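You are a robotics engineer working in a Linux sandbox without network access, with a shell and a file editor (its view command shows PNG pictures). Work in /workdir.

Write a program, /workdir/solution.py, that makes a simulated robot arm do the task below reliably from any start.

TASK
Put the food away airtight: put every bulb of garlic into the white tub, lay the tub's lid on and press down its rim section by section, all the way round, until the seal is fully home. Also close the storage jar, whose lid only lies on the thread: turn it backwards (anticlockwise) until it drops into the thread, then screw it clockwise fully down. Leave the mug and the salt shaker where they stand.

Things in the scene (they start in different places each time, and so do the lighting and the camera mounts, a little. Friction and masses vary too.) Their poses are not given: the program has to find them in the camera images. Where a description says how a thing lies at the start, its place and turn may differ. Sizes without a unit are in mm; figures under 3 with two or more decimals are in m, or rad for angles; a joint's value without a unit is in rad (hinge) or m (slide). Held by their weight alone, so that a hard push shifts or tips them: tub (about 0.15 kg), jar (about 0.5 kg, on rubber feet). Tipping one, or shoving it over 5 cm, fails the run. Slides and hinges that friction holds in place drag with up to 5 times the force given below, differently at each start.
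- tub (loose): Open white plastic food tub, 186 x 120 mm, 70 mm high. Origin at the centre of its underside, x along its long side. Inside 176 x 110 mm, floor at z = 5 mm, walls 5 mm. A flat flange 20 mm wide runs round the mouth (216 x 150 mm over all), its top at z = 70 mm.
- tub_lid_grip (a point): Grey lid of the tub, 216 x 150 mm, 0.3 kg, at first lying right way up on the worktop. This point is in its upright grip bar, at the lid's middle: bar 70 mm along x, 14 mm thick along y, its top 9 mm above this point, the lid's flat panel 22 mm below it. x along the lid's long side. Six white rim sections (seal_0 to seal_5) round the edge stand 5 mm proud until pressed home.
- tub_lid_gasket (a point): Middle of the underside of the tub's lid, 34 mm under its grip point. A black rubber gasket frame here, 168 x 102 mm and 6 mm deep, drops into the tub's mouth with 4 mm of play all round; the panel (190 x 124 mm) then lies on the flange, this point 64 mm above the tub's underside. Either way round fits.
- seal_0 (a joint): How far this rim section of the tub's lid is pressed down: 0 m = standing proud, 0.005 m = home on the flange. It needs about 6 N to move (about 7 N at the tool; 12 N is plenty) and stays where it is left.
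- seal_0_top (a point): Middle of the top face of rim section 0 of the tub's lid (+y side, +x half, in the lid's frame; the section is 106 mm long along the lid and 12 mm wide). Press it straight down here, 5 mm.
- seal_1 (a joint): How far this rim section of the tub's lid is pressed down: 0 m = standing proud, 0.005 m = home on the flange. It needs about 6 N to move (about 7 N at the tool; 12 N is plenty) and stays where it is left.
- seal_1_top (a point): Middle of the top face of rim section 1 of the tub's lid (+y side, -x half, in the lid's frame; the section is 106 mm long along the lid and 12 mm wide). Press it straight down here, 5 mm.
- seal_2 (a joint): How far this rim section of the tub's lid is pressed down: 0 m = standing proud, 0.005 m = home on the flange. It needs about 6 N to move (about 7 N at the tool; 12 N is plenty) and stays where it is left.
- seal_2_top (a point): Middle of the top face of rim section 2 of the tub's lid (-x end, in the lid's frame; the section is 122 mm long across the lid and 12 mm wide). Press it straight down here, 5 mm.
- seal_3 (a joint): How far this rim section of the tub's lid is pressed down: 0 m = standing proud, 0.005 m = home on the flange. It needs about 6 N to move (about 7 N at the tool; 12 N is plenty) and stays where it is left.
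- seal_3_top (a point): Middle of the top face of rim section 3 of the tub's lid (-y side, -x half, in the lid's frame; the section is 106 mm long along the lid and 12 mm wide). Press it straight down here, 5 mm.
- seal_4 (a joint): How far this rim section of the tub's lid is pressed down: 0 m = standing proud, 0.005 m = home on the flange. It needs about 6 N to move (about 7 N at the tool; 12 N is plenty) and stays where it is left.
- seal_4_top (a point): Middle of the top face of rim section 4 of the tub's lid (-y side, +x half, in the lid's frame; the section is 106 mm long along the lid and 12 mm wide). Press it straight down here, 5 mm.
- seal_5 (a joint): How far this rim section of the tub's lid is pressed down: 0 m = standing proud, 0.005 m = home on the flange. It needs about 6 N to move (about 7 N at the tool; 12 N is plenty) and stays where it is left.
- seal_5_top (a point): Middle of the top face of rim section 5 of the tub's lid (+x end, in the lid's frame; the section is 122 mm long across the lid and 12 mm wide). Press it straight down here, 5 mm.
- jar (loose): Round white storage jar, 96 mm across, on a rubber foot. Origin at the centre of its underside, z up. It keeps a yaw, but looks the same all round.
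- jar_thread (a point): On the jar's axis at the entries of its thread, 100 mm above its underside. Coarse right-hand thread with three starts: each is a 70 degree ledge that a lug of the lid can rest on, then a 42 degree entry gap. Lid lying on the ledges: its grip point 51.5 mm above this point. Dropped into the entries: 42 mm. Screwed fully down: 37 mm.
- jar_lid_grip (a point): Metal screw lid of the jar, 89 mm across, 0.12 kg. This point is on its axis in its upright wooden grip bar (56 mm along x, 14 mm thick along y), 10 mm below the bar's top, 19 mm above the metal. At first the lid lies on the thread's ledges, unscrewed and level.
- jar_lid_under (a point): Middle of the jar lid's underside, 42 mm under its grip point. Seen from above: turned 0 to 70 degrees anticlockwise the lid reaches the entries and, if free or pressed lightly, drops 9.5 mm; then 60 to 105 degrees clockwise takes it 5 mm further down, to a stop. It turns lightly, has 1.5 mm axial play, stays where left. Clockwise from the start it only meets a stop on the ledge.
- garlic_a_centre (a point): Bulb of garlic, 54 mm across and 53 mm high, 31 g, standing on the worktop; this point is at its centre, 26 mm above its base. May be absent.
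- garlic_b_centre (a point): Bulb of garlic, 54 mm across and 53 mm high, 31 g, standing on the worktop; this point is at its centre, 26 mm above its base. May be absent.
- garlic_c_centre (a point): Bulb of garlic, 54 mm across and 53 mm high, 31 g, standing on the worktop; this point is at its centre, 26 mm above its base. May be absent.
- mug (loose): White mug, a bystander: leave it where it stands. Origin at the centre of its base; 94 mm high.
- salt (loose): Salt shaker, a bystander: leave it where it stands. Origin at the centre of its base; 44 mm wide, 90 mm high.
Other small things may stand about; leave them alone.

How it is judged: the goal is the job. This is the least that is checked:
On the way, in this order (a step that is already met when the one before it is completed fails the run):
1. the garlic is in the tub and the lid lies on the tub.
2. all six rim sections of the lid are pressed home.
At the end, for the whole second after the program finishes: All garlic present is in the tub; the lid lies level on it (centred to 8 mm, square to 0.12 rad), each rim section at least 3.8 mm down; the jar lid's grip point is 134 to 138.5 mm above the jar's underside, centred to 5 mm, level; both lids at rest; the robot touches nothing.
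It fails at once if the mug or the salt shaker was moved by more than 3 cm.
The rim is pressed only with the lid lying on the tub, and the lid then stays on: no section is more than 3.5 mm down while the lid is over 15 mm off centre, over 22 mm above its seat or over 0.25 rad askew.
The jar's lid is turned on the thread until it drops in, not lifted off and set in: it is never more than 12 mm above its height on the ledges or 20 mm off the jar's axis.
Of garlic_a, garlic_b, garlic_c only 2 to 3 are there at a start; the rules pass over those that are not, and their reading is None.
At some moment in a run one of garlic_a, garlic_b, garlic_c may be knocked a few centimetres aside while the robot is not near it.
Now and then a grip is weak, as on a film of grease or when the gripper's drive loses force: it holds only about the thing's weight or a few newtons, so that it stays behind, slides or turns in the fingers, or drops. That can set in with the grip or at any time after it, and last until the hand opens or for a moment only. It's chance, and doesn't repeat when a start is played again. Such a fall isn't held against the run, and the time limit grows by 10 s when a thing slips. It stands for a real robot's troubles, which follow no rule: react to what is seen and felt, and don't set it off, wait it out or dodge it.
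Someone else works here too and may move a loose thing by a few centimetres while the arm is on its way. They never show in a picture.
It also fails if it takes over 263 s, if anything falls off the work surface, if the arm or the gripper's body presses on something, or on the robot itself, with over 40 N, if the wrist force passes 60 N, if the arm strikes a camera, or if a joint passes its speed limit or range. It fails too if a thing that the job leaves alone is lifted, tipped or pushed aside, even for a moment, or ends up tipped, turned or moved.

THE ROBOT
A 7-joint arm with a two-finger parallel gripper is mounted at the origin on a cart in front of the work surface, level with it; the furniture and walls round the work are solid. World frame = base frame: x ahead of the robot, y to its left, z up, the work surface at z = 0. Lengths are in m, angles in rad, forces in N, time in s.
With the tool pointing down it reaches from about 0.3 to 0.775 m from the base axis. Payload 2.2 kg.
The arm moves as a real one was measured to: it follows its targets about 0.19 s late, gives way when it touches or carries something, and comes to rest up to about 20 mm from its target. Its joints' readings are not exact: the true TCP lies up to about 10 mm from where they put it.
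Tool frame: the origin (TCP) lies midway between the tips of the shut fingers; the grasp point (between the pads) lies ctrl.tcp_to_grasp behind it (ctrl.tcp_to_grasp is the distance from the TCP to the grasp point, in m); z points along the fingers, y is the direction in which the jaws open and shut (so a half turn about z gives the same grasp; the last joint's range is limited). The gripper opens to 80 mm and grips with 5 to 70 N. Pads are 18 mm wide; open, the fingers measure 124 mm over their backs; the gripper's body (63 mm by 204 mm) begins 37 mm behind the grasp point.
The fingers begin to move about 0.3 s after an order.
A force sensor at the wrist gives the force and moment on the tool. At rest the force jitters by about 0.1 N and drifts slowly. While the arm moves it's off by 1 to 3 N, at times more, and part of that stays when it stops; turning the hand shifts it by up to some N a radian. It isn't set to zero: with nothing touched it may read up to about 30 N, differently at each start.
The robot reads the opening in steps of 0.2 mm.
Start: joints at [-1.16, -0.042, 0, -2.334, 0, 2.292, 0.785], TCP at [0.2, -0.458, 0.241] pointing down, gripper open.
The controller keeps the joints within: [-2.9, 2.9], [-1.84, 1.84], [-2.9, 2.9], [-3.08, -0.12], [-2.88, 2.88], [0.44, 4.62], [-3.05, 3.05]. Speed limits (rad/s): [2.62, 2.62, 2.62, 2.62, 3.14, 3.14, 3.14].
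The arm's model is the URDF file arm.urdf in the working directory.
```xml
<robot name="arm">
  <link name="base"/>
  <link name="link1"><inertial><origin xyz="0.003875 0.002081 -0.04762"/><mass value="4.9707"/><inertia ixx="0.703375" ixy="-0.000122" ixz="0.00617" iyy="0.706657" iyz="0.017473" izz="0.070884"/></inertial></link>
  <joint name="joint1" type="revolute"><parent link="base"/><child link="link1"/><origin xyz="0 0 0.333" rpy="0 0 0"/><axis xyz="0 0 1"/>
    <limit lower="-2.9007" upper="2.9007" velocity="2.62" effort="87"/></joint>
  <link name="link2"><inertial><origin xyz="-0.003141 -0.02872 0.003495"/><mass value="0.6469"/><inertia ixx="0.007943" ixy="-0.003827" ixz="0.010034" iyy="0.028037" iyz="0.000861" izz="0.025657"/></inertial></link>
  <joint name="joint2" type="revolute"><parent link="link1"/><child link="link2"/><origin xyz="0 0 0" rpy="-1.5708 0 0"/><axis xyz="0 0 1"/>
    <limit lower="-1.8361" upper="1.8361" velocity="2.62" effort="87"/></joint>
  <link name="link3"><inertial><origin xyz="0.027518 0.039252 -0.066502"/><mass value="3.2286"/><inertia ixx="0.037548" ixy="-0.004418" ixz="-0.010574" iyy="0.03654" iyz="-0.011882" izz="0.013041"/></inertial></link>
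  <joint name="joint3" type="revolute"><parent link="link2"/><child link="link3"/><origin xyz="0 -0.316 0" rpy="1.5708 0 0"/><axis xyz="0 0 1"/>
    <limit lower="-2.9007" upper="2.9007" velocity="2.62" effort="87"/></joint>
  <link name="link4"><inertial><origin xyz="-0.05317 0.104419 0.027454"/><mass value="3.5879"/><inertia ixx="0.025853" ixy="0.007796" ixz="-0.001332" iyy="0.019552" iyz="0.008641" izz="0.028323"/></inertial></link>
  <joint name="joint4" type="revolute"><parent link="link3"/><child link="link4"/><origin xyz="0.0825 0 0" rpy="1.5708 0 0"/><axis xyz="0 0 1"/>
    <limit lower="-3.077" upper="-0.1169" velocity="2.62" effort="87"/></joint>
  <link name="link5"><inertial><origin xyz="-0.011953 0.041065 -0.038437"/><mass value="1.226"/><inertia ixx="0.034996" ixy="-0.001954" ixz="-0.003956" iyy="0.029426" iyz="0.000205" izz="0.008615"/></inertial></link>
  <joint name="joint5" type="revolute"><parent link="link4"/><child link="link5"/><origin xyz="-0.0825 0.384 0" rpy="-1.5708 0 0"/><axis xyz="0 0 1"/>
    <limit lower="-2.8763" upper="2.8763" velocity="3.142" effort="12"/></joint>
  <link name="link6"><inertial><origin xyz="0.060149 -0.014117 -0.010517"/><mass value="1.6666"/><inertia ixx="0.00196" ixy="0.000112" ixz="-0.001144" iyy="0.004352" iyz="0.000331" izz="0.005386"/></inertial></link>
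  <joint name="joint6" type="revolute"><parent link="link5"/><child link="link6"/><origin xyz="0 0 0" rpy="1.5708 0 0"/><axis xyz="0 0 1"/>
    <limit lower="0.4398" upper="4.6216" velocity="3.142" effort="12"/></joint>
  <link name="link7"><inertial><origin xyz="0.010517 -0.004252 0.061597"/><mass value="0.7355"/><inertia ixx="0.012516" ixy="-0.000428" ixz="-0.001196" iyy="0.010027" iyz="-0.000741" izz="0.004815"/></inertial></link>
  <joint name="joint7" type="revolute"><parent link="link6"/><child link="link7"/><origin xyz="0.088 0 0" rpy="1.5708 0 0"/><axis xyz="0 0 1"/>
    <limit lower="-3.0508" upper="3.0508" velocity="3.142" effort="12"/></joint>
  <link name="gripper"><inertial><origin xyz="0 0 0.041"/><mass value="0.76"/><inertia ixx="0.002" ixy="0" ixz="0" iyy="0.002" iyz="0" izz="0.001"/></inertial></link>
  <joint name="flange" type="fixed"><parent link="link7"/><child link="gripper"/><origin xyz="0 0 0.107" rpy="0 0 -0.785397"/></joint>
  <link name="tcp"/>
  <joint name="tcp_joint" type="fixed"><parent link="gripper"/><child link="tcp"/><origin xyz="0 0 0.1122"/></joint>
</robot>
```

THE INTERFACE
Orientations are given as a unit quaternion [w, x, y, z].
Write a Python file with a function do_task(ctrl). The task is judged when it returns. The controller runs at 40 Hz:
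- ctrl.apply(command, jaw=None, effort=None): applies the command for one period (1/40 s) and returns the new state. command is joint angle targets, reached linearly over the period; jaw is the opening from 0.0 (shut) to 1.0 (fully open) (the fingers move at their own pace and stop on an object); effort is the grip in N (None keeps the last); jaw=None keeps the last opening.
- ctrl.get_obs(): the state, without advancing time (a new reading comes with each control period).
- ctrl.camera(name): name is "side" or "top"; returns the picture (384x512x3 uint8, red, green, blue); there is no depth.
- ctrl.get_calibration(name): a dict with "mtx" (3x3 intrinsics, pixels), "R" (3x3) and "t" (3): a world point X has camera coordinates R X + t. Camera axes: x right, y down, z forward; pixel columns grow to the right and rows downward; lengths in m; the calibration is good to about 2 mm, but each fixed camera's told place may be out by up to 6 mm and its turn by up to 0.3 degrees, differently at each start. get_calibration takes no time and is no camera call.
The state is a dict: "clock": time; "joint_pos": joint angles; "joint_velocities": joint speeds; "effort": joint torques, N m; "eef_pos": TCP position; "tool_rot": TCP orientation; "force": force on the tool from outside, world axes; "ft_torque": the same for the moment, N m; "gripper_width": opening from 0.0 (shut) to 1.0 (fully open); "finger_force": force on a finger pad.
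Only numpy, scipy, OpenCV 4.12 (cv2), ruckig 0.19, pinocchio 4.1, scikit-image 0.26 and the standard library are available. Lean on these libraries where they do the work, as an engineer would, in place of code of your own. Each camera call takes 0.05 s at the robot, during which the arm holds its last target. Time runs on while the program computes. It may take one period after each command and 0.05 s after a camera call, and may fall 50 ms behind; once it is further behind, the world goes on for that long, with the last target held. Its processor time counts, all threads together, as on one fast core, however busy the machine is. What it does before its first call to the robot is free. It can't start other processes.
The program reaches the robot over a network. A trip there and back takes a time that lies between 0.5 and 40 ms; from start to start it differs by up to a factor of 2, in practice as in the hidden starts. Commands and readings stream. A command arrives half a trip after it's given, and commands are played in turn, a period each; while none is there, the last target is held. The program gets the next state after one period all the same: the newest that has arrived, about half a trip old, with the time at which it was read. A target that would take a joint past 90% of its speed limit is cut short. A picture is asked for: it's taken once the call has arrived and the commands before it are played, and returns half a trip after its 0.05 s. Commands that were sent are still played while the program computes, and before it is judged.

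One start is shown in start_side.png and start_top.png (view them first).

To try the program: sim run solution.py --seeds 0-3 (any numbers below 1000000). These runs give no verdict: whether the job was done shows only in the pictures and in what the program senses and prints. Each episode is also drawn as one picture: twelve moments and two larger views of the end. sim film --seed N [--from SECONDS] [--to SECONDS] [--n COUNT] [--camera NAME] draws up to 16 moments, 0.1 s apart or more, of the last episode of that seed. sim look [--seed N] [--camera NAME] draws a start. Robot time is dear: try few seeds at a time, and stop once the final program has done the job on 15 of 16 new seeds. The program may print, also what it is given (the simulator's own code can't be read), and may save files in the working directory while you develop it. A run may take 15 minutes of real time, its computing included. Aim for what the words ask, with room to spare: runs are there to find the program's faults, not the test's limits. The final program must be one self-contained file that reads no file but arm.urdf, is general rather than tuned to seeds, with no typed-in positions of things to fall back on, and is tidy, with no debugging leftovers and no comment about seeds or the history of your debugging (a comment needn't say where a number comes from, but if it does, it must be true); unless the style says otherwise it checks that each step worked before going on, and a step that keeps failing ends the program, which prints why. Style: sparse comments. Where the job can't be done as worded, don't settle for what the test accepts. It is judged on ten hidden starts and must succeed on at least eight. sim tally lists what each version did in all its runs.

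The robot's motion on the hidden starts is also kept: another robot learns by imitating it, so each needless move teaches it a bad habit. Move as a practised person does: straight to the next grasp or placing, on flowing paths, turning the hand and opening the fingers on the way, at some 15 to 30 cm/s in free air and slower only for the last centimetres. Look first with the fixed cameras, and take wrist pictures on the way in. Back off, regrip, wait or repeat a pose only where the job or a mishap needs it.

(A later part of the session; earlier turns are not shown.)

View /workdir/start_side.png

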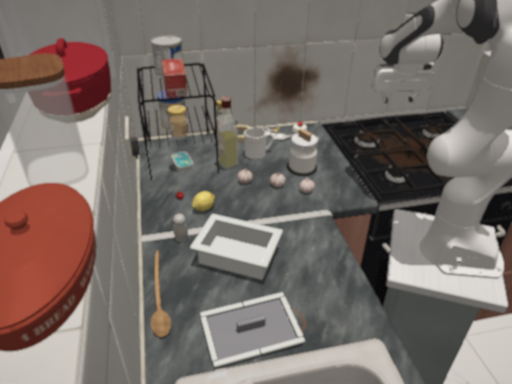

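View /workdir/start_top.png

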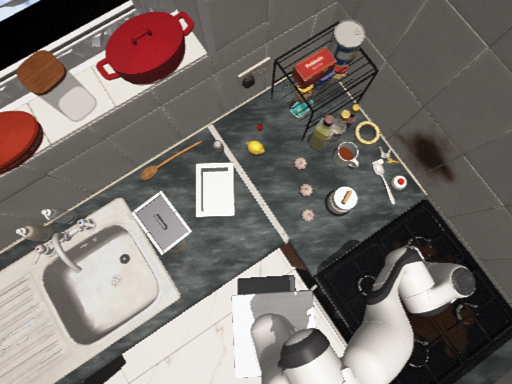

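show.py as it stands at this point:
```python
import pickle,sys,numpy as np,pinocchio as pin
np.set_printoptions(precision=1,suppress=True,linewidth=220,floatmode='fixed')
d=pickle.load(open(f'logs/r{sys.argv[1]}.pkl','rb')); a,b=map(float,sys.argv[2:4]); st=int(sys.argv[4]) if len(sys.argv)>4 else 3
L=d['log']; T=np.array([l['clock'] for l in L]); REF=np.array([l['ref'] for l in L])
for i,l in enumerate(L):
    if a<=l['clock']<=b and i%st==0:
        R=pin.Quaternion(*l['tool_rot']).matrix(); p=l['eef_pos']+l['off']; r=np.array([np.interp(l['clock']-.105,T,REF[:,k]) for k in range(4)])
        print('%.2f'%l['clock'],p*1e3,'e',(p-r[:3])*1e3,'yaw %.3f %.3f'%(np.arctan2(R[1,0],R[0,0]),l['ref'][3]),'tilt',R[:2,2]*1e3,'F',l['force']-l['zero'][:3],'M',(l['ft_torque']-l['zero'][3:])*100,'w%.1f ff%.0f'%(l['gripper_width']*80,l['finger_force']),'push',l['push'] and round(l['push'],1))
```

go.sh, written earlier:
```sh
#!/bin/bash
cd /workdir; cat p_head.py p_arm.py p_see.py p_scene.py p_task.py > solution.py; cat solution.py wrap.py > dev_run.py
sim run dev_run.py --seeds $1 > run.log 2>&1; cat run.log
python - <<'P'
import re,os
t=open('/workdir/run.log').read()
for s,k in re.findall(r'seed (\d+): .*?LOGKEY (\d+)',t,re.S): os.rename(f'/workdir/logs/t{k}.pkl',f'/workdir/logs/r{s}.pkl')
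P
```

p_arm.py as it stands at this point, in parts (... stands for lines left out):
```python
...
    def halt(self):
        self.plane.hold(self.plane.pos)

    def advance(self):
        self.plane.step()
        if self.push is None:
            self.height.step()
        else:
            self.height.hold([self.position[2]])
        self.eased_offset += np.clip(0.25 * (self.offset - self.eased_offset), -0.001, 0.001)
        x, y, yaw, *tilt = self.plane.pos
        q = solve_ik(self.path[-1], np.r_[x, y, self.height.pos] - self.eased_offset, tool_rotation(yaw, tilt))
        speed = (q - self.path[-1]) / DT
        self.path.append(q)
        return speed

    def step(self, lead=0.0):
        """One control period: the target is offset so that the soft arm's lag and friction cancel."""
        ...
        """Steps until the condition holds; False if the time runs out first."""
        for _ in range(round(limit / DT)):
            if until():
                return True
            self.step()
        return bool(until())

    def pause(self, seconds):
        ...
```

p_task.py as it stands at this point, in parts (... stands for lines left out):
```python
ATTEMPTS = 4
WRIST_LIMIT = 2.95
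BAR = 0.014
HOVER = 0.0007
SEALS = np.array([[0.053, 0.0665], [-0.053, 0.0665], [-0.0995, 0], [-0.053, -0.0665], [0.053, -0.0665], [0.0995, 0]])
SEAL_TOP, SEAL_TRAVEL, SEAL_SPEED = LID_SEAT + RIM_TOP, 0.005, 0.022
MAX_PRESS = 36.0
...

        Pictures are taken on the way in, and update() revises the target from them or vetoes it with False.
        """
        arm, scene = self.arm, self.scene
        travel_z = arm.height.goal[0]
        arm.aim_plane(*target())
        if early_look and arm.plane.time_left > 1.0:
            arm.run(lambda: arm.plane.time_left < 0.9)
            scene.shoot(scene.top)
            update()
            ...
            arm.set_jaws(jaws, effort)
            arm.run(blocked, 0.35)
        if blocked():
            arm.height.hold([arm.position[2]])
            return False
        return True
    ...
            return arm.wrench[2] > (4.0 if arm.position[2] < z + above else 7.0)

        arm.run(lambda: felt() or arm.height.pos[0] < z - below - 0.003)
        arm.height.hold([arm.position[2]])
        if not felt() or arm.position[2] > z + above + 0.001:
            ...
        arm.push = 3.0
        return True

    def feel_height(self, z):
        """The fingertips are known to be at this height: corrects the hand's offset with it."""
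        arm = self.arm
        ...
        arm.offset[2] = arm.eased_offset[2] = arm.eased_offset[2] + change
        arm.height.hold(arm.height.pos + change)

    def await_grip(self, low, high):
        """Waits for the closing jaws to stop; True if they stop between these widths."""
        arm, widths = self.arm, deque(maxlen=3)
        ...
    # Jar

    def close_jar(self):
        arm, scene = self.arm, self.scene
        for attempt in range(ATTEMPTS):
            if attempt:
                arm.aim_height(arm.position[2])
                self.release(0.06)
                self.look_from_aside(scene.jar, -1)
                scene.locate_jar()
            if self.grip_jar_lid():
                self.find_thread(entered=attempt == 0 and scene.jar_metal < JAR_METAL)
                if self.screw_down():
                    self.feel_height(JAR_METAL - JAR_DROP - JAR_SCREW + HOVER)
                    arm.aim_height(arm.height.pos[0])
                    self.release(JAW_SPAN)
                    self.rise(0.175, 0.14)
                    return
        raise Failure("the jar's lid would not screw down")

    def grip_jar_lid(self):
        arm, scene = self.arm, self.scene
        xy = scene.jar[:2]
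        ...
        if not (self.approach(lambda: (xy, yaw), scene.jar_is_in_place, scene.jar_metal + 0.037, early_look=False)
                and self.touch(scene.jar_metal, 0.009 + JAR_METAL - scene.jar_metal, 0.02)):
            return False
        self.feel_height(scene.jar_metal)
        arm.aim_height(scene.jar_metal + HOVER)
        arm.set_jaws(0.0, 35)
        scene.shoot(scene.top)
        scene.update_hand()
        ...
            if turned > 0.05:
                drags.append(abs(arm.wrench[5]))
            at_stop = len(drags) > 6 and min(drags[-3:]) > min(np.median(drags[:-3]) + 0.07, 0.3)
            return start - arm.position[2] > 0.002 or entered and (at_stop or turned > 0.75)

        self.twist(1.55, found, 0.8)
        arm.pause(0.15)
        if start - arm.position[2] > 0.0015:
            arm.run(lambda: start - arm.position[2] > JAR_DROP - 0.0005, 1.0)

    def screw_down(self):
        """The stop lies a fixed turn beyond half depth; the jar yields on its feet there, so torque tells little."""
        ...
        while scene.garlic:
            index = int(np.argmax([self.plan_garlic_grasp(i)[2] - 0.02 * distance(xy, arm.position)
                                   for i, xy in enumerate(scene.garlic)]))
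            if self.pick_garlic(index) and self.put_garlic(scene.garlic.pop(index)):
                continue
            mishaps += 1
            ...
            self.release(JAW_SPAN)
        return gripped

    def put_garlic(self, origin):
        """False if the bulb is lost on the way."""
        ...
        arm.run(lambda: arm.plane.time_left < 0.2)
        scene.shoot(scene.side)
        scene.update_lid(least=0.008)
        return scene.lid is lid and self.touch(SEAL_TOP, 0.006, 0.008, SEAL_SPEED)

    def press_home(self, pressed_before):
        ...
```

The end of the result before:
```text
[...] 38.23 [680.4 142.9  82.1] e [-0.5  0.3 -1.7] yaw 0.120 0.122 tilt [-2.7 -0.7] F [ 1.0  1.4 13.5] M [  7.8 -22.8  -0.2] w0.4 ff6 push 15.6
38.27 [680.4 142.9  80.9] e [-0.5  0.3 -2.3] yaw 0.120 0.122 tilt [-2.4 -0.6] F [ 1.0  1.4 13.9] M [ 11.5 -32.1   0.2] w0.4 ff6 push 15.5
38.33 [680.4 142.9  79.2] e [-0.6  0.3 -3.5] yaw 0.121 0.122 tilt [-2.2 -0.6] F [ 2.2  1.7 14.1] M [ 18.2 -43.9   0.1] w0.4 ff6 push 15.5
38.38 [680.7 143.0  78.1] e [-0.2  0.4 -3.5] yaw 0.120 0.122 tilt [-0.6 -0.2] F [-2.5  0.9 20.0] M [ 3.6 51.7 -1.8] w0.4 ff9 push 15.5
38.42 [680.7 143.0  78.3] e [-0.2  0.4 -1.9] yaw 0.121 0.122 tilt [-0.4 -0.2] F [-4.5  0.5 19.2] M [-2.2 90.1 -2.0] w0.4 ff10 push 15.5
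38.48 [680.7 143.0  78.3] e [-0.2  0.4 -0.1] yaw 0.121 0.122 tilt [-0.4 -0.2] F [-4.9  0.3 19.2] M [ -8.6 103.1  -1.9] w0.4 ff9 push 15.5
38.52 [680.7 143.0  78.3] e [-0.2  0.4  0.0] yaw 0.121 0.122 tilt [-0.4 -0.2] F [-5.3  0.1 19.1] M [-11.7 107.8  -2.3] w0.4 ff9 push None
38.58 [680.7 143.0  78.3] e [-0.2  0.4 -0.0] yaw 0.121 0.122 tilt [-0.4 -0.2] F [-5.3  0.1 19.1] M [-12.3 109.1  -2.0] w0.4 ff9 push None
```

```bash
cd /workdir && python - <<'E'
def sub(f,a,b,n=1):
    s=open(f).read(); assert s.count(a)==n,(f,a,s.count(a)); open(f,'w').write(s.replace(a,b))
f='p_arm.py'
sub(f,'''    def advance(self):
''','''    def rest(self):
        """Takes the height at which the hand has been stopped as the one to hold."""
        self.height.hold([self.position[2]])
        self.path.extend([self.reference()] * len(self.path))
        self.speed = np.zeros(7)

    def feel_height(self, z):
        """The fingertips are known to be at this height: corrects the hand's offset with it."""
        change = z - self.position[2]
        self.offset[2] = self.eased_offset[2] = self.eased_offset[2] + change
        self.height.hold(self.height.pos + change)

    def reference(self):
        x, y, yaw, *tilt = self.plane.pos
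        return solve_ik(self.path[-1], np.r_[x, y, self.height.pos] - self.eased_offset, tool_rotation(yaw, tilt))

    def advance(self):
''')
sub(f,'''        x, y, yaw, *tilt = self.plane.pos
        q = solve_ik(self.path[-1], np.r_[x, y, self.height.pos] - self.eased_offset, tool_rotation(yaw, tilt))
        speed = (q - self.path[-1]) / DT
        self.path.append(q)
        return speed
''','''        self.path.append(self.reference())
        return (self.path[-1] - self.path[-2]) / DT
''')
f='p_task.py'
sub(f,"arm.height.hold([arm.position[2]])","arm.rest()",2)
s=open(f).read(); a=s.index('    def feel_height'); b=s.index('    def await_grip'); open(f,'w').write(s[:a]+s[b:])
sub(f,'''            if self.grip_jar_lid():
                self.find_thread(entered=attempt == 0 and scene.jar_metal < JAR_METAL)
                if self.screw_down():
                    self.feel_height(JAR_METAL - JAR_DROP - JAR_SCREW + HOVER)
''','''            if self.grip_jar_lid(untouched):
                self.find_thread(entered=untouched and scene.jar_metal < JAR_METAL)
                untouched = False
                if self.screw_down():
''')
sub(f,'''        arm, scene = self.arm, self.scene
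        for attempt in range(ATTEMPTS):
            if attempt:
                arm.aim_height''','''        arm, scene = self.arm, self.scene
        untouched = True
        for attempt in range(ATTEMPTS):
            if attempt:
                arm.aim_height''')
sub(f,"def grip_jar_lid(self):","def grip_jar_lid(self, untouched):")
sub(f,'''        self.feel_height(scene.jar_metal)
        arm.aim_height(scene.jar_metal + HOVER)
''','''        if untouched:
            # The lid is on the ledges or in the entries; a clear height by touch outweighs the picture.
            scene.jar_metal = min((JAR_METAL, JAR_METAL - JAR_DROP),
                                  key=lambda z: abs(z - arm.position[2]) + 0.5 * abs(z - scene.jar_metal))
            arm.feel_height(scene.jar_metal)
        arm.aim_height(arm.position[2] + 0.0007)
''')
sub(f,"HOVER = 0.0007\n","")
sub(f,"start - arm.position[2] > 0.002 or entered","start - arm.position[2] > 0.0025 or entered")
sub(f,"if start - arm.position[2] > 0.0015:","if start - arm.position[2] > 0.0025:")
sub(f,"self.touch(SEAL_TOP, 0.006, 0.008, SEAL_SPEED)","self.touch(SEAL_TOP, 0.006, 0.012, SEAL_SPEED)")
sub(f,'''12.0):
                return True
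''','''12.0):
                arm.feel_height(SEAL_TOP - SEAL_TRAVEL - GIVE * force)
                return True
''')
E
cat > f1.py <<'E'

# injected faults: garlic 1 drops in mid-carry, lid drops in mid-carry, jar grip goes slack while screwing
def _apply(r,jaw,effort):
    names=dict(r.stack); t=r.arm.clock
    if 'screw_down' in names and r.calls['screw_down']==1 and 0.5<t-names['screw_down'] and not FAULTS.get('j'):
        if jaw>0: FAULTS['j']=1
        else: return 0.3,effort
    if 'put_garlic' in names and r.calls['put_garlic']==1 and 0.5<t-names['put_garlic']<0.75: return 0.9,effort
    if 'seat_lid' in names and r.calls['seat_lid']==1 and 0.85<t-names['seat_lid']<1.0: return 0.3,effort
    return jaw,effort
FAULTS['apply']=_apply
E
./go.sh 10-11 f1.py
```

```text
seed 10: ran (30.88 s, 0.32 s of it while the program computed)
  peaks (forces smoothed over 0.04 s; joint_speed as a share of its limit): {'wrist_N': 6.63, 'joint_speed': 0.66}; upsets: ['garlic_a knocked at 15.7 s']
  printed:
      3.62  touch -> True off -0.5
      4.32 grip_jar_lid -> True z 124.2 dz -109.9 dyaw 2.64 w 13.8
      5.14 find_thread -> None z 123.2 dz -1.0 dyaw 0.42 w 13.8
      8.67 screw_down -> True z 118.4 dz -4.8 dyaw -1.99 w 13.8
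     12.32 pick_garlic -> True z 17.8 dz -107.2 dyaw -1.38 w 51.3
     14.13   track tub [  0.3   2.4   0.  -32.5   0.    0. ]
     14.13  approach -> False z 114.8 dz 60.2 dyaw 1.44 w 3.5
     14.13 put_garlic -> False z 114.8 dz 97.0 dyaw 1.44 w 3.5
     16.44  look_from_aside -> None z 210.2 dz 95.4 dyaw -0.01 w 0.4
     16.44 count_garlic [[ 580.7 -116.4]] []
     20.04 pick_garlic -> True z 16.8 dz -193.3 dyaw -1.56 w 50.0
     22.90 put_garlic -> True z 57.9 dz 41.1 dyaw 1.53 w 55.9
     24.61 garlic_is_missing True [-26.4]
     26.56  look_from_aside -> None z 210.5 dz 114.8 dyaw -0.00 w 45.0
     29.49  look_from_aside -> None z 211.0 dz 0.5 dyaw 0.00 w 45.0
    Stopped: a bulb of garlic is neither in the tub nor in sight
    LOGKEY 03569989
seed 11: ran (64.69 s, 0.85 s of it while the program computed)
  peaks (forces smoothed over 0.04 s; joint_speed as a share of its limit): {'wrist_N': 20.53, 'joint_speed': 0.48}; upsets: ['garlic_c knocked at 24.0 s']
  printed:
      3.69  touch -> True off -0.4
      4.38 grip_jar_lid -> True z 124.1 dz -110.1 dyaw 2.86 w 13.8
      5.28 find_thread -> None z 123.2 dz -0.9 dyaw 0.47 w 13.8
      8.71 screw_down -> True z 118.3 dz -4.9 dyaw -2.08 w 14.5
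     12.09 pick_garlic -> True z 17.4 dz -108.5 dyaw -0.01 w 51.5
     13.88  approach -> False z 114.9 dz 58.7 dyaw -0.19 w 4.3
     13.88 put_garlic -> False z 114.9 dz 97.5 dyaw -0.19 w 4.3
     16.52  look_from_aside -> None z 210.5 dz 95.6 dyaw 0.00 w 0.4
     16.52 count_garlic [[ 433.  -134.1]
     [ 642.6 -129. ]
     [ 549.3 -176.3]] []
     20.16 pick_garlic -> True z 17.6 dz -192.8 dyaw -0.47 w 49.4
     23.10 put_garlic -> True z 51.3 dz 33.6 dyaw 0.47 w 55.4
     25.68 pick_garlic -> True z 17.2 dz -34.1 dyaw 0.05 w 49.2
     28.69 put_garlic -> True z 51.1 dz 33.9 dyaw -0.05 w 55.2
     31.02 pick_garlic -> True z 17.5 dz -33.6 dyaw -0.21 w 50.0
     34.09 put_garlic -> True z 52.0 dz 34.5 dyaw 0.21 w 55.9
     35.37 garlic_is_missing False [ 53.3  10.2 -51.6]
     36.92 seat_lid -> False z 46.7 dz 25.1 dyaw 0.00 w 9.8
     41.21 look_from_aside -> None z 210.4 dz 91.0 dyaw 0.00 w 60.0
     41.21 locate_fallen_lid [ 527.1  300.1    0.3 3014.6   -7.1    0.3] tub [ 546.8   70.9    0.  2952.7    0.     0. ]
     47.85   locate_held_lid [ 2.5  0.8  0.1 -4.9  7.3 -2.4]
     48.75  touch -> True off 0.1
     49.70 seat_lid -> True z 91.2 dz 69.7 dyaw -0.06 w 34.9
     52.02 press_home -> True top 82.7 sunk 6.7 slide 6.6 N end 12.8 N
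     54.39 press_home -> True top 82.0 sunk 6.2 slide 12.8 N end 18.2 N
     56.31 press_home -> True top 80.9 sunk 5.1 slide 13.2 N end 17.6 N
     58.38 press_home -> True top 80.3 sunk 4.4 slide 12.2 N end 15.9 N
     60.42 press_home -> True top 80.6 sunk 4.8 slide 12.3 N end 16.4 N
     62.34 press_home -> True top 81.3 sunk 5.5 slide 12.0 N end 16.8 N
    Done.
    LOGKEY 03365816
seed 10 drawn, picture: /workdir/pics/film_34_10.png
seed 11 drawn, picture: /workdir/pics/film_34_11.png
2 run
```

View /workdir/pics/film_34_10.png

```bash
cd /workdir && python show.py 11 50.6 52.1 2 | cut -c1-170; python show.py 11 52.9 54.4 2 | cut -c1-170; python show.py 11 56.9 58.4 2 | cut -c1-170;  python show.py 11 12.1 14 4 | cut -c1-170
```

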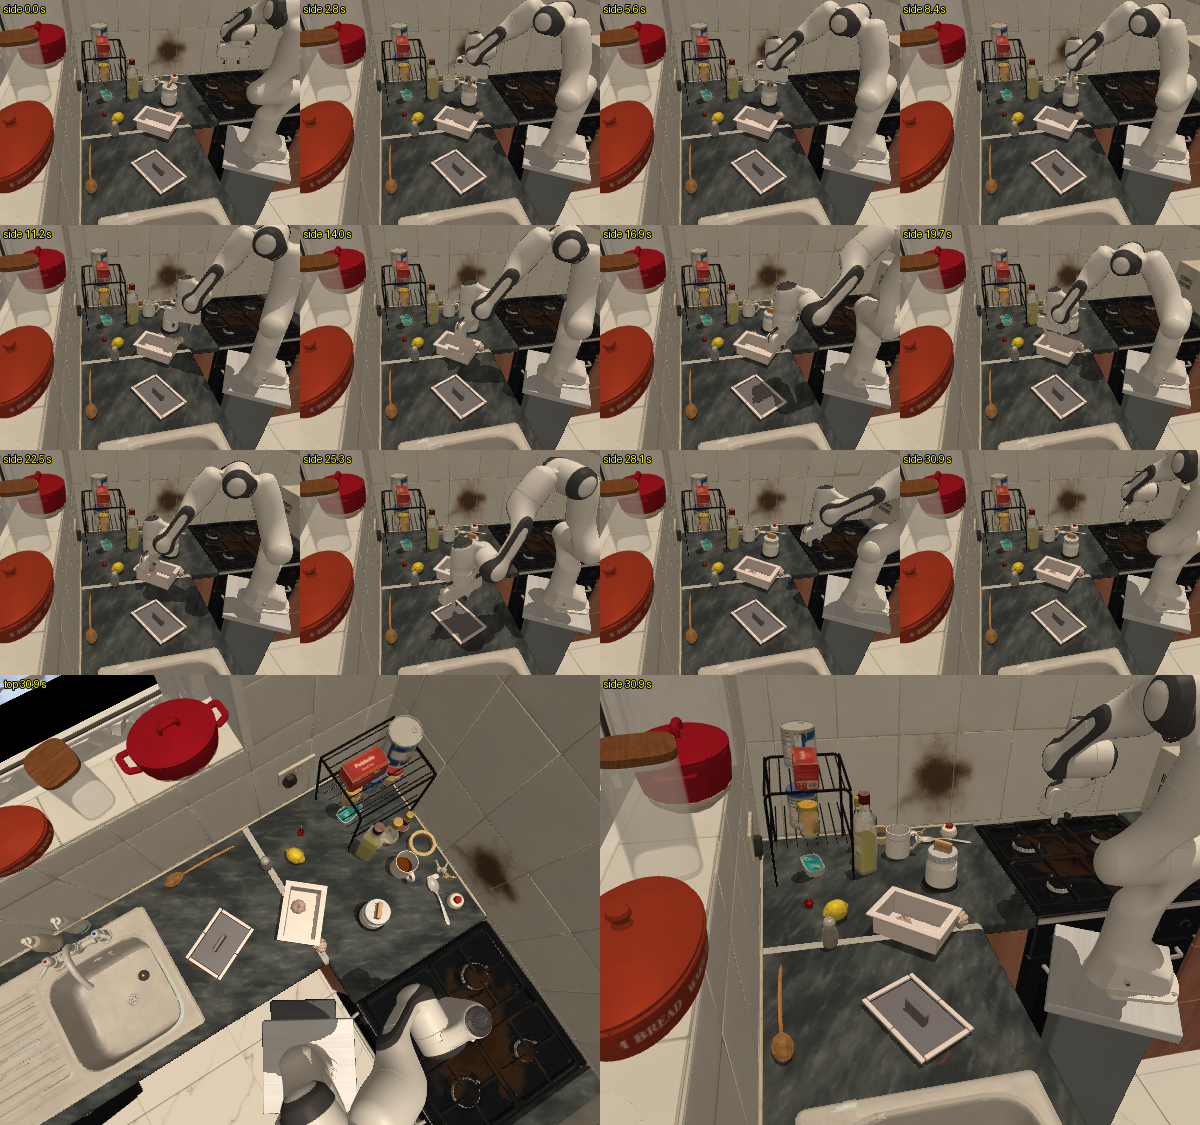

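```text
50.62 [586.2  -4.6 101.4] e [-0.3 -0.3 -0.5] yaw -0.183 -0.184 tilt [-2.0 -1.2] F [-1.7  0.6  0.2] M [4.8 2.6 0.6] w0.4 ff0 push None
50.67 [586.0  -4.4  96.1] e [-0.5 -0.2 -0.8] yaw -0.183 -0.184 tilt [-2.4 -1.2] F [-0.3  1.5 -0.7] M [8.0 1.5 0.5] w0.4 ff0 push None
50.73 [585.9  -4.4  91.8] e [-0.6 -0.2 -1.0] yaw -0.183 -0.184 tilt [-2.4 -1.2] F [-0.6 -0.0 -1.2] M [ 3.9  1.7 -0.3] w0.4 ff0 push None
50.77 [585.8  -4.4  89.1] e [-0.7 -0.2 -1.0] yaw -0.183 -0.184 tilt [-2.4 -1.2] F [-1.2  0.5 -1.0] M [ 5.7  2.2 -0.1] w0.4 ff0 push None
50.83 [585.9  -4.4  87.7] e [-0.7 -0.2 -0.8] yaw -0.183 -0.184 tilt [-2.0 -1.2] F [-1.3  0.8 -1.0] M [6.5 2.5 0.5] w0.4 ff0 push None
50.88 [586.0  -4.4  87.0] e [-0.6 -0.2 -0.2] yaw -0.183 -0.184 tilt [-1.4 -1.2] F [-1.3  0.4 -0.3] M [4.6 1.4 0.6] w0.4 ff0 push None
50.92 [586.1  -4.4  86.5] e [-0.4 -0.2  0.3] yaw -0.183 -0.184 tilt [-0.7 -1.1] F [-1.0  1.0 -0.1] M [7.3 2.0 0.6] w0.4 ff0 push None
50.98 [586.2  -4.4  85.8] e [-0.4 -0.2  0.7] yaw -0.183 -0.184 tilt [-0.2 -1.1] F [-0.9  0.3 -0.3] M [ 4.4  2.2 -0.3] w0.4 ff0 push None
51.02 [586.2  -4.4  85.0] e [-0.4 -0.2  1.0] yaw -0.183 -0.184 tilt [ 0.0 -1.1] F [-0.6  0.7 -0.6] M [6.4 2.2 0.2] w0.4 ff0 push None
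51.08 [586.1  -4.4  84.0] e [-0.4 -0.2  1.1] yaw -0.183 -0.184 tilt [ 0.0 -1.1] F [-0.6  0.9 -0.6] M [5.6 1.4 0.6] w0.4 ff0 push None
51.12 [586.1  -4.4  82.8] e [-0.4 -0.2  1.0] yaw -0.183 -0.184 tilt [ 0.2 -1.1] F [-2.7  0.8  5.5] M [ 1.7 36.8  3.5] w0.4 ff3 push None
51.17 [586.2  -4.4  82.7] e [-0.4 -0.2  2.0] yaw -0.183 -0.184 tilt [ 0.3 -1.1] F [-3.1  0.9  3.3] M [ 3.9 36.6 -1.4] w0.4 ff2 push 5.0
51.23 [586.2  -4.4  82.7] e [-0.3 -0.2  3.1] yaw -0.183 -0.184 tilt [ 0.4 -1.1] F [-3.1  0.7  3.6] M [ 2.7 42.9 -0.2] w0.4 ff2 push 5.9
51.27 [586.2  -4.4  82.6] e [-0.4 -0.2  0.7] yaw -0.183 -0.184 tilt [ 0.2 -1.1] F [-3.0  0.6  4.7] M [ 1.8 45.8 -0.5] w0.4 ff3 push 6.8
51.33 [586.1  -4.4  82.5] e [-0.4 -0.2 -0.1] yaw -0.183 -0.184 tilt [ 0.1 -1.1] F [-3.3  0.6  6.1] M [ 0.9 49.2 -1.0] w0.4 ff3 push 7.7
51.38 [586.1  -4.4  82.4] e [-0.5 -0.2 -0.3] yaw -0.183 -0.184 tilt [-0.2 -1.1] F [-2.0  0.7  6.6] M [ 1.3 23.0  0.3] w0.4 ff3 push 8.6
51.42 [586.0  -4.4  82.0] e [-0.6 -0.2 -0.6] yaw -0.183 -0.184 tilt [-0.8 -1.1] F [-0.1  0.7  6.5] M [  1.2 -22.9   0.1] w0.4 ff3 push 9.5
51.48 [585.9  -4.4  81.5] e [-0.6 -0.2 -1.0] yaw -0.183 -0.184 tilt [-1.5 -1.1] F [-0.5  0.7  6.5] M [  0.4 -24.2   0.9] w0.4 ff3 push 10.4
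51.52 [585.9  -4.4  80.6] e [-0.6 -0.1 -1.6] yaw -0.183 -0.184 tilt [-2.1 -1.1] F [-0.0  0.7  6.9] M [  2.4 -24.3   0.3] w0.4 ff3 push 11.3
51.58 [585.9  -4.4  79.4] e [-0.6 -0.2 -2.4] yaw -0.183 -0.184 tilt [-2.4 -1.1] F [0.5 1.0 7.3] M [  4.0 -33.2   0.8] w0.4 ff4 push 8.6
51.62 [585.9  -4.4  77.8] e [-0.6 -0.2 -3.4] yaw -0.183 -0.184 tilt [-2.3 -1.1] F [0.3 1.8 7.0] M [  8.1 -42.6   0.2] w0.4 ff4 push 8.6
51.67 [586.2  -4.4  77.7] e [-0.3 -0.1 -2.5] yaw -0.183 -0.184 tilt [-1.2 -0.7] F [-2.5  0.5  8.8] M [-11.3  39.8  -0.1] w0.4 ff4 push 8.6
51.73 [586.2  -4.4  77.7] e [-0.3 -0.1 -1.0] yaw -0.184 -0.184 tilt [-1.2 -0.6] F [-2.8  0.8  9.8] M [-2.8 36.3  0.2] w0.4 ff5 push 8.6
51.77 [586.2  -4.4  77.7] e [-0.3 -0.1  0.1] yaw -0.184 -0.184 tilt [-1.2 -0.6] F [-2.7  0.9  9.3] M [ 1.8 37.2  0.4] w0.4 ff5 push 9.1
51.83 [586.2  -4.4  77.7] e [-0.4 -0.1 -0.0] yaw -0.184 -0.184 tilt [-1.2 -0.6] F [-2.6  0.7  9.3] M [ 3.9 37.2  0.2] w0.4 ff5 push 10.0
51.88 [586.2  -4.4  77.7] e [-0.3 -0.1  0.0] yaw -0.184 -0.184 tilt [-1.2 -0.6] F [-2.6  0.9  9.0] M [ 4.9 36.3  0.7] w0.4 ff5 push 10.9
51.92 [586.2  -4.4  77.7] e [-0.4 -0.1 -0.0] yaw -0.184 -0.184 tilt [-1.3 -0.6] F [-2.9  0.9 10.0] M [ 4.4 42.2 -0.0] w0.4 ff5 push 11.8
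51.98 [586.2  -4.4  77.6] e [-0.4 -0.1 -0.1] yaw -0.184 -0.184 tilt [-1.4 -0.6] F [-3.1  0.9 11.4] M [ 3.3 50.6 -0.7] w0.4 ff6 push 12.7
52.02 [586.1  -4.4  77.6] e [-0.4 -0.1 -0.1] yaw -0.184 -0.184 tilt [-1.4 -0.6] F [-3.4  0.8 13.1] M [ 2.8 58.5  0.1] w0.4 ff7 push 13.6
52.08 [586.1  -4.4  75.9] e [-0.4 -0.1 -1.7] yaw -0.184 -0.184 tilt [-1.5 -0.6] F [-3.9  0.8 14.2] M [ 1.5 65.4 -0.2] w0.4 ff7 push None
52.99 [643.3  51.4  90.2] e [ 0.3  0.8 -0.6] yaw -0.182 -0.184 tilt [ 2.1 -0.6] F [-0.6  1.1 -0.2] M [ 1.1 -1.5  0.2] w0.4 ff0 push None
53.04 [644.5  52.1  87.8] e [ 0.4  0.5 -1.2] yaw -0.182 -0.184 tilt [ 0.9 -0.7] F [-0.2  0.9 -0.4] M [ 0.4 -3.2 -0.8] w0.4 ff0 push None
53.09 [644.6  52.0  85.8] e [-0.1 -0.3 -1.8] yaw -0.182 -0.184 tilt [-1.1 -0.8] F [-0.4  0.2 -0.6] M [-5.2  0.2 -0.1] w0.4 ff0 push None
53.14 [644.2  51.9  84.4] e [-0.5 -0.4 -2.1] yaw -0.182 -0.184 tilt [-3.0 -1.0] F [-0.3  0.0 -0.5] M [-6.3  4.4 -0.5] w0.4 ff0 push None
53.19 [644.1  51.9  83.4] e [-0.6 -0.4 -1.9] yaw -0.182 -0.184 tilt [-3.5 -1.0] F [-0.8  0.1 -0.3] M [-4.5  4.6 -0.1] w0.4 ff0 push None
53.24 [644.2  51.9  82.9] e [-0.5 -0.4 -1.4] yaw -0.182 -0.184 tilt [-2.9 -1.0] F [-0.7 -0.0 -0.2] M [-5.1  3.9 -0.2] w0.4 ff0 push None
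53.29 [644.4  51.9  82.5] e [-0.3 -0.4 -0.7] yaw -0.182 -0.184 tilt [-1.9 -0.9] F [-0.2  0.1 -0.1] M [-5.0  3.0 -0.5] w0.4 ff0 push None
53.34 [644.6  51.9  82.1] e [-0.2 -0.4  0.1] yaw -0.182 -0.184 tilt [-1.1 -0.8] F [-2.1 -0.3  3.5] M [-19.6  33.7  -0.3] w0.4 ff2 push None
53.39 [644.6  51.9  82.1] e [-0.2 -0.4  1.1] yaw -0.182 -0.184 tilt [-1.1 -0.8] F [-2.0 -0.1  3.2] M [-15.8  36.9  -2.0] w0.4 ff1 push None
53.44 [644.6  51.9  82.1] e [-0.2 -0.4  2.2] yaw -0.182 -0.184 tilt [-1.1 -0.8] F [-2.1  0.1  3.1] M [-9.4 38.3 -1.1] w0.4 ff1 push None
53.49 [644.6  52.0  82.1] e [-0.2 -0.4  3.3] yaw -0.182 -0.184 tilt [-1.1 -0.8] F [-2.2 -0.1  3.6] M [-11.5  39.7  -1.1] w0.4 ff2 push None
53.54 [644.6  52.0  82.0] e [-0.2 -0.4  4.4] yaw -0.182 -0.184 tilt [-1.1 -0.8] F [-2.5 -0.4  4.7] M [-21.2  49.8  -1.6] w0.4 ff2 push None
53.59 [644.6  52.0  82.0] e [-0.1 -0.4  5.4] yaw -0.182 -0.184 tilt [-1.0 -0.8] F [-3.1 -0.5  5.7] M [-26.3  59.5  -1.3] w0.4 ff3 push 6.1
53.64 [644.6  51.9  81.9] e [-0.1 -0.4  6.5] yaw -0.182 -0.184 tilt [-1.0 -0.8] F [-3.3 -0.4  6.6] M [-25.7  66.8  -1.9] w0.4 ff3 push 7.0
53.69 [644.5  51.9  81.9] e [-0.2 -0.4 -0.1] yaw -0.182 -0.184 tilt [-1.2 -0.8] F [-2.7 -0.4  7.4] M [-23.2  53.3  -1.2] w0.4 ff4 push 7.9
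53.74 [644.5  51.9  81.8] e [-0.2 -0.4 -0.1] yaw -0.182 -0.184 tilt [-1.2 -0.8] F [-2.2 -0.5  7.6] M [-23.1  44.1  -1.5] w0.4 ff4 push 8.8
53.79 [644.5  51.9  81.8] e [-0.3 -0.4 -0.1] yaw -0.182 -0.184 tilt [-1.3 -0.9] F [-2.3 -0.5  8.8] M [-23.3  44.6  -1.4] w0.4 ff4 push 9.7
53.84 [644.4  51.9  81.7] e [-0.3 -0.4 -0.1] yaw -0.182 -0.184 tilt [-1.4 -0.9] F [-2.5 -0.4 10.1] M [-25.6  48.4  -0.3] w0.4 ff5 push 10.6
53.89 [644.4  51.9  81.7] e [-0.3 -0.4 -0.2] yaw -0.182 -0.184 tilt [-1.5 -0.9] F [-2.8 -0.5 11.2] M [-26.7  54.5  -0.8] w0.4 ff6 push 11.5
53.94 [644.4  51.9  81.6] e [-0.3 -0.4 -0.1] yaw -0.182 -0.184 tilt [-1.6 -0.9] F [-2.9 -0.4 12.0] M [-27.4  57.1  -1.6] w0.4 ff6 push 12.4
53.99 [644.3  51.9  81.5] e [-0.4 -0.4 -0.2] yaw -0.182 -0.184 tilt [-1.8 -0.9] F [-1.9 -0.4 12.3] M [-24.8  39.8  -1.1] w0.4 ff6 push 13.3
54.04 [644.2  51.9  81.2] e [-0.5 -0.4 -0.5] yaw -0.182 -0.184 tilt [-2.2 -0.9] F [-0.0 -0.2 12.2] M [-21.3  -4.1  -0.2] w0.4 ff6 push 14.2
54.09 [644.2  51.9  80.7] e [-0.5 -0.4 -0.9] yaw -0.182 -0.184 tilt [-2.3 -0.9] F [-0.1 -0.1 12.6] M [-20.2  -7.8  -0.4] w0.4 ff6 push 15.1
54.14 [644.2  51.9  79.9] e [-0.5 -0.4 -1.4] yaw -0.182 -0.184 tilt [-2.2 -0.9] F [ 0.6 -0.2 12.8] M [-17.3 -12.9  -0.2] w0.4 ff6 push 16.0
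54.19 [644.2  51.9  78.7] e [-0.6 -0.4 -2.3] yaw -0.182 -0.184 tilt [-2.0 -0.9] F [ 1.1  0.2 12.9] M [-13.1 -23.4  -1.1] w0.4 ff6 push 14.8
54.24 [644.2  51.9  77.1] e [-0.6 -0.4 -3.4] yaw -0.182 -0.184 tilt [-1.7 -0.9] F [ 1.3  0.5 13.2] M [ -8.5 -35.4  -0.4] w0.4 ff6 push 14.8
54.29 [644.4  51.9  76.4] e [-0.3 -0.4 -3.1] yaw -0.182 -0.184 tilt [-0.4 -0.8] F [-5.1  0.8 17.6] M [  4.8 105.7  -3.1] w0.4 ff8 push 14.8
54.34 [644.4  52.0  76.4] e [-0.3 -0.4 -1.7] yaw -0.182 -0.184 tilt [-0.3 -0.7] F [-5.7  0.3 17.8] M [-11.3 120.4  -2.9] w0.4 ff9 push 14.8
54.39 [644.4  51.9  76.4] e [-0.3 -0.4 -0.1] yaw -0.182 -0.184 tilt [-0.3 -0.7] F [-5.2 -0.1 18.0] M [-22.7 107.1  -1.2] w0.4 ff9 push 14.8
56.91 [588.0 130.5  93.3] e [-0.6 -0.3 -1.2] yaw -0.184 -0.184 tilt [-1.8 -0.6] F [ 0.9 -0.5  0.7] M [ -8.3 -12.8   0.9] w0.4 ff0 push None
56.96 [577.5 132.5  93.1] e [-1.2 -0.1 -1.4] yaw -0.183 -0.184 tilt [-2.8 -0.8] F [ 1.3 -0.3  0.6] M [-8.6 -8.4  0.2] w0.4 ff0 push None
57.01 [566.2 134.9  93.0] e [-1.6  0.1 -1.5] yaw -0.183 -0.184 tilt [-3.5 -1.0] F [ 1.9 -0.4  1.3] M [-6.0 -4.8 -0.0] w0.4 ff0 push None
57.06 [554.7 137.3  93.2] e [-1.8  0.4 -1.3] yaw -0.183 -0.184 tilt [-3.7 -1.1] F [ 0.2 -2.3  0.6] M [-5.7 -0.7  0.7] w0.4 ff0 push None
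57.11 [543.5 139.7  93.5] e [-1.8  0.6 -1.0] yaw -0.183 -0.184 tilt [-3.6 -1.1] F [-0.0 -0.5  0.8] M [-3.6  2.8  0.2] w0.4 ff0 push None
57.16 [533.3 141.8  93.9] e [-1.6  0.7 -0.6] yaw -0.183 -0.184 tilt [-3.2 -1.0] F [-0.1 -1.1  1.1] M [-3.8  5.6  0.8] w0.4 ff0 push None
57.21 [524.5 143.5  94.2] e [-1.3  0.7 -0.2] yaw -0.183 -0.184 tilt [-2.6 -0.9] F [-0.5 -1.5  0.6] M [-2.8 10.4  0.3] w0.4 ff0 push None
57.33 [511.7 145.8  92.3] e [-0.2  0.4  0.6] yaw -0.183 -0.184 tilt [-0.7 -0.4] F [0.6 0.2 0.5] M [0.1 0.5 0.1] w0.4 ff0 push None
57.38 [508.8 146.1  90.2] e [-0.8  0.2  0.2] yaw -0.184 -0.184 tilt [-0.2 -0.2] F [ 0.8  0.4 -1.1] M [ 2.9 -6.8 -0.1] w0.4 ff0 push None
57.42 [506.8 145.9  88.3] e [-1.0 -0.3  0.1] yaw -0.184 -0.184 tilt [-0.6 -0.3] F [-0.9  0.9 -1.4] M [-0.1  2.9 -0.1] w0.4 ff0 push None
57.48 [506.3 145.7  87.1] e [-1.2 -0.6  0.1] yaw -0.184 -0.184 tilt [-0.8 -0.4] F [-0.0  0.4 -0.8] M [-5.9 -3.6 -0.5] w0.4 ff0 push None
57.52 [506.3 145.8  86.2] e [-1.1 -0.5  0.3] yaw -0.184 -0.184 tilt [-0.4 -0.3] F [ 0.3  0.7 -0.5] M [-2.4 -6.7 -0.1] w0.4 ff0 push None
57.58 [506.5 145.8  85.4] e [-0.9 -0.5  0.6] yaw -0.184 -0.184 tilt [-0.1 -0.2] F [ 0.3  1.3 -0.1] M [ 0.8 -6.6 -0.5] w0.4 ff0 push None
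57.62 [506.9 145.9  84.7] e [-0.6 -0.4  1.0] yaw -0.184 -0.184 tilt [ 0.2 -0.1] F [ 0.6  0.5 -0.2] M [-4.8 -8.3 -0.3] w0.4 ff0 push None
57.67 [507.3 146.0  83.9] e [-0.2 -0.3  1.3] yaw -0.184 -0.184 tilt [0.5 0.0] F [ 0.1  1.1 -0.6] M [-0.1 -7.3  0.2] w0.4 ff0 push None
57.73 [507.6 146.1  83.0] e [ 0.1 -0.2  1.5] yaw -0.184 -0.184 tilt [0.7 0.1] F [ 0.5  1.1 -0.3] M [-1.1 -9.1 -0.0] w0.4 ff0 push None
57.77 [507.7 146.2  81.9] e [ 0.3 -0.1  1.5] yaw -0.184 -0.184 tilt [0.8 0.1] F [ 0.5  0.7 -0.2] M [-3.5 -9.4  0.0] w0.4 ff0 push None
57.83 [507.7 146.2  80.7] e [ 0.3 -0.1  1.4] yaw -0.184 -0.184 tilt [0.8 0.1] F [ 0.4  0.8 -0.5] M [ 0.9 -7.6  0.2] w0.4 ff0 push None
57.88 [507.8 146.2  80.3] e [ 0.3 -0.1  2.1] yaw -0.184 -0.184 tilt [1.3 0.2] F [-1.6 -0.1  4.4] M [-26.5  37.2  -0.4] w0.4 ff2 push 12.2
57.92 [507.9 146.3  80.3] e [ 0.4 -0.0  3.2] yaw -0.184 -0.184 tilt [1.5 0.3] F [-1.6  0.4  4.1] M [-15.9  36.0   0.2] w0.4 ff2 push 13.1
57.98 [507.7 146.2  80.0] e [ 0.2 -0.1  0.5] yaw -0.184 -0.184 tilt [0.9 0.1] F [-0.8  0.8 11.4] M [ 5.6 27.1  0.6] w0.4 ff6 push 14.0
58.02 [507.5 146.2  79.5] e [ 0.1 -0.1 -0.8] yaw -0.184 -0.184 tilt [ 0.2 -0.1] F [ 1.9  1.3 11.6] M [ 12.7 -34.0  -0.9] w0.4 ff6 push 14.9
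58.08 [507.5 146.2  79.0] e [ 0.0 -0.1 -1.2] yaw -0.184 -0.184 tilt [ 0.1 -0.1] F [ 2.3  1.4 12.0] M [ 17.1 -45.7  -1.8] w0.4 ff6 push 15.8
58.12 [507.4 146.2  78.2] e [-0.0 -0.1 -1.6] yaw -0.184 -0.184 tilt [ 0.2 -0.1] F [ 2.6  1.8 12.3] M [ 24.1 -57.1  -2.4] w0.4 ff6 push 16.7
58.17 [507.4 146.2  76.9] e [-0.0 -0.1 -2.4] yaw -0.184 -0.184 tilt [0.5 0.0] F [ 3.1  2.7 12.6] M [ 31.7 -67.7  -2.3] w0.4 ff6 push 14.2
58.23 [507.4 146.2  75.4] e [-0.0 -0.1 -3.4] yaw -0.184 -0.184 tilt [0.7 0.1] F [ 3.2  3.2 12.6] M [ 39.2 -70.5  -1.7] w0.4 ff6 push 14.2
58.27 [507.7 146.5  75.0] e [ 0.2  0.2 -2.7] yaw -0.183 -0.184 tilt [1.5 0.5] F [-1.6 -0.1 15.1] M [-22.1  31.0  -1.0] w0.4 ff8 push 14.2
58.33 [507.7 146.5  75.0] e [ 0.2  0.2 -1.3] yaw -0.183 -0.184 tilt [1.4 0.5] F [-2.5 -0.7 16.5] M [-28.5  64.8   1.2] w0.4 ff9 push 14.2
58.38 [507.6 146.5  75.0] e [ 0.1  0.2 -0.1] yaw -0.183 -0.184 tilt [1.1 0.4] F [-1.1 -1.0 16.2] M [-32.1  31.4   0.1] w0.4 ff8 push 14.2
12.12 [ 552.4 -156.6   17.4] e [-0.0 -0.9  0.2] yaw 0.000 -0.000 tilt [-0.7 -0.2] F [-0.5 -1.2 -1.1] M [-8.1  1.9 -0.2] w51.5 ff25 push None
12.22 [ 552.4 -156.6   17.4] e [-0.0 -0.9  0.2] yaw 0.000 -0.000 tilt [-0.7 -0.2] F [-0.5 -1.3 -0.9] M [-8.6  1.8 -0.4] w51.5 ff25 push None
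12.32 [ 552.7 -156.7   18.3] e [ 0.3 -1.0 -0.3] yaw 0.000 -0.000 tilt [ 0.4 -0.5] F [-0.2 -1.4 -2.2] M [-8.1  0.5 -0.2] w51.5 ff25 push None
12.42 [ 553.2 -156.8   24.8] e [ 0.8 -1.1 -0.9] yaw 0.000 -0.000 tilt [ 1.4 -0.8] F [-0.7 -1.6 -2.7] M [-7.5  1.9 -0.3] w51.5 ff25 push None
12.52 [ 553.6 -156.9   40.0] e [ 1.2 -1.2 -0.5] yaw -0.000 -0.000 tilt [ 1.8 -0.9] F [-1.5 -2.2 -2.0] M [-8.1  2.2 -0.6] w51.5 ff25 push None
12.62 [ 554.0 -157.0   62.0] e [ 1.6 -1.3  1.0] yaw -0.000 -0.000 tilt [ 2.7 -1.1] F [-0.9 -2.1 -1.4] M [-8.6  0.7 -0.2] w51.5 ff25 push None
12.72 [ 554.0 -157.0   85.4] e [ 1.6 -1.3  2.4] yaw -0.000 -0.001 tilt [ 3.6 -1.3] F [-0.7 -1.9 -1.7] M [-8.9  1.3 -0.4] w51.5 ff25 push None
12.82 [ 553.9 -155.4  106.7] e [ 1.1 -1.1  2.7] yaw -0.001 -0.008 tilt [ 3.7 -1.3] F [-0.4 -2.0  0.3] M [-17.6   3.3  -0.1] w51.5 ff25 push None
12.92 [ 555.0 -147.7  121.9] e [ 0.7 -0.2  2.0] yaw -0.008 -0.021 tilt [ 3.4 -1.1] F [-1.8 -3.2 -0.0] M [-21.3   4.7   0.4] w51.5 ff25 push None
13.02 [ 558.1 -131.8  128.6] e [0.6 1.1 0.5] yaw -0.021 -0.040 tilt [ 2.3 -0.8] F [-0.8 -3.5  0.8] M [-19.6   3.8   0.5] w56.1 ff0 push None
13.12 [ 562.8 -108.3  129.0] e [ 0.3  2.5 -0.9] yaw -0.040 -0.064 tilt [ 0.9 -0.3] F [-1.6 -2.9  0.8] M [-13.8   3.3  -0.2] w65.4 ff0 push None
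13.22 [568.4 -80.8 128.9] e [ 0.0  3.5 -1.1] yaw -0.063 -0.087 tilt [ 0.1 -0.0] F [-0.8 -1.4  0.2] M [-6.0  2.1  0.0] w68.4 ff0 push None
13.32 [574.6 -53.5 129.9] e [ 0.0  3.4 -0.1] yaw -0.087 -0.111 tilt [ 0.7 -0.0] F [-0.4 -1.4 -1.4] M [-5.6  1.1 -0.1] w60.4 ff0 push None
13.42 [580.7 -27.0 130.9] e [0.1 2.6 0.9] yaw -0.111 -0.135 tilt [ 1.5 -0.0] F [ 0.2 -1.2 -1.3] M [-6.7  1.0 -0.6] w50.5 ff0 push None
13.52 [586.8  -0.4 131.3] e [0.1 1.9 1.3] yaw -0.135 -0.157 tilt [1.9 0.0] F [-1.0 -3.2  0.7] M [-5.1  1.4 -1.5] w40.7 ff0 push None
13.62 [592.4  25.1 130.9] e [-0.0  1.7  1.0] yaw -0.157 -0.174 tilt [1.7 0.1] F [-1.3 -0.3 -1.6] M [ 2.6 -0.8 -0.8] w30.8 ff0 push None
13.79 [598.4  54.3 122.6] e [-0.7  1.2 -0.5] yaw -0.182 -0.188 tilt [-0.8 -0.1] F [-1.1  0.2  0.3] M [ 0.7 -1.6 -1.0] w13.4 ff0 push None
13.96 [599.6  61.0 109.1] e [-1.1  0.8 -2.1] yaw -0.190 -0.189 tilt [-3.4 -0.4] F [-0.2 -0.9 -1.6] M [-3.5  1.0 -1.1] w0.9 ff0 push None
```

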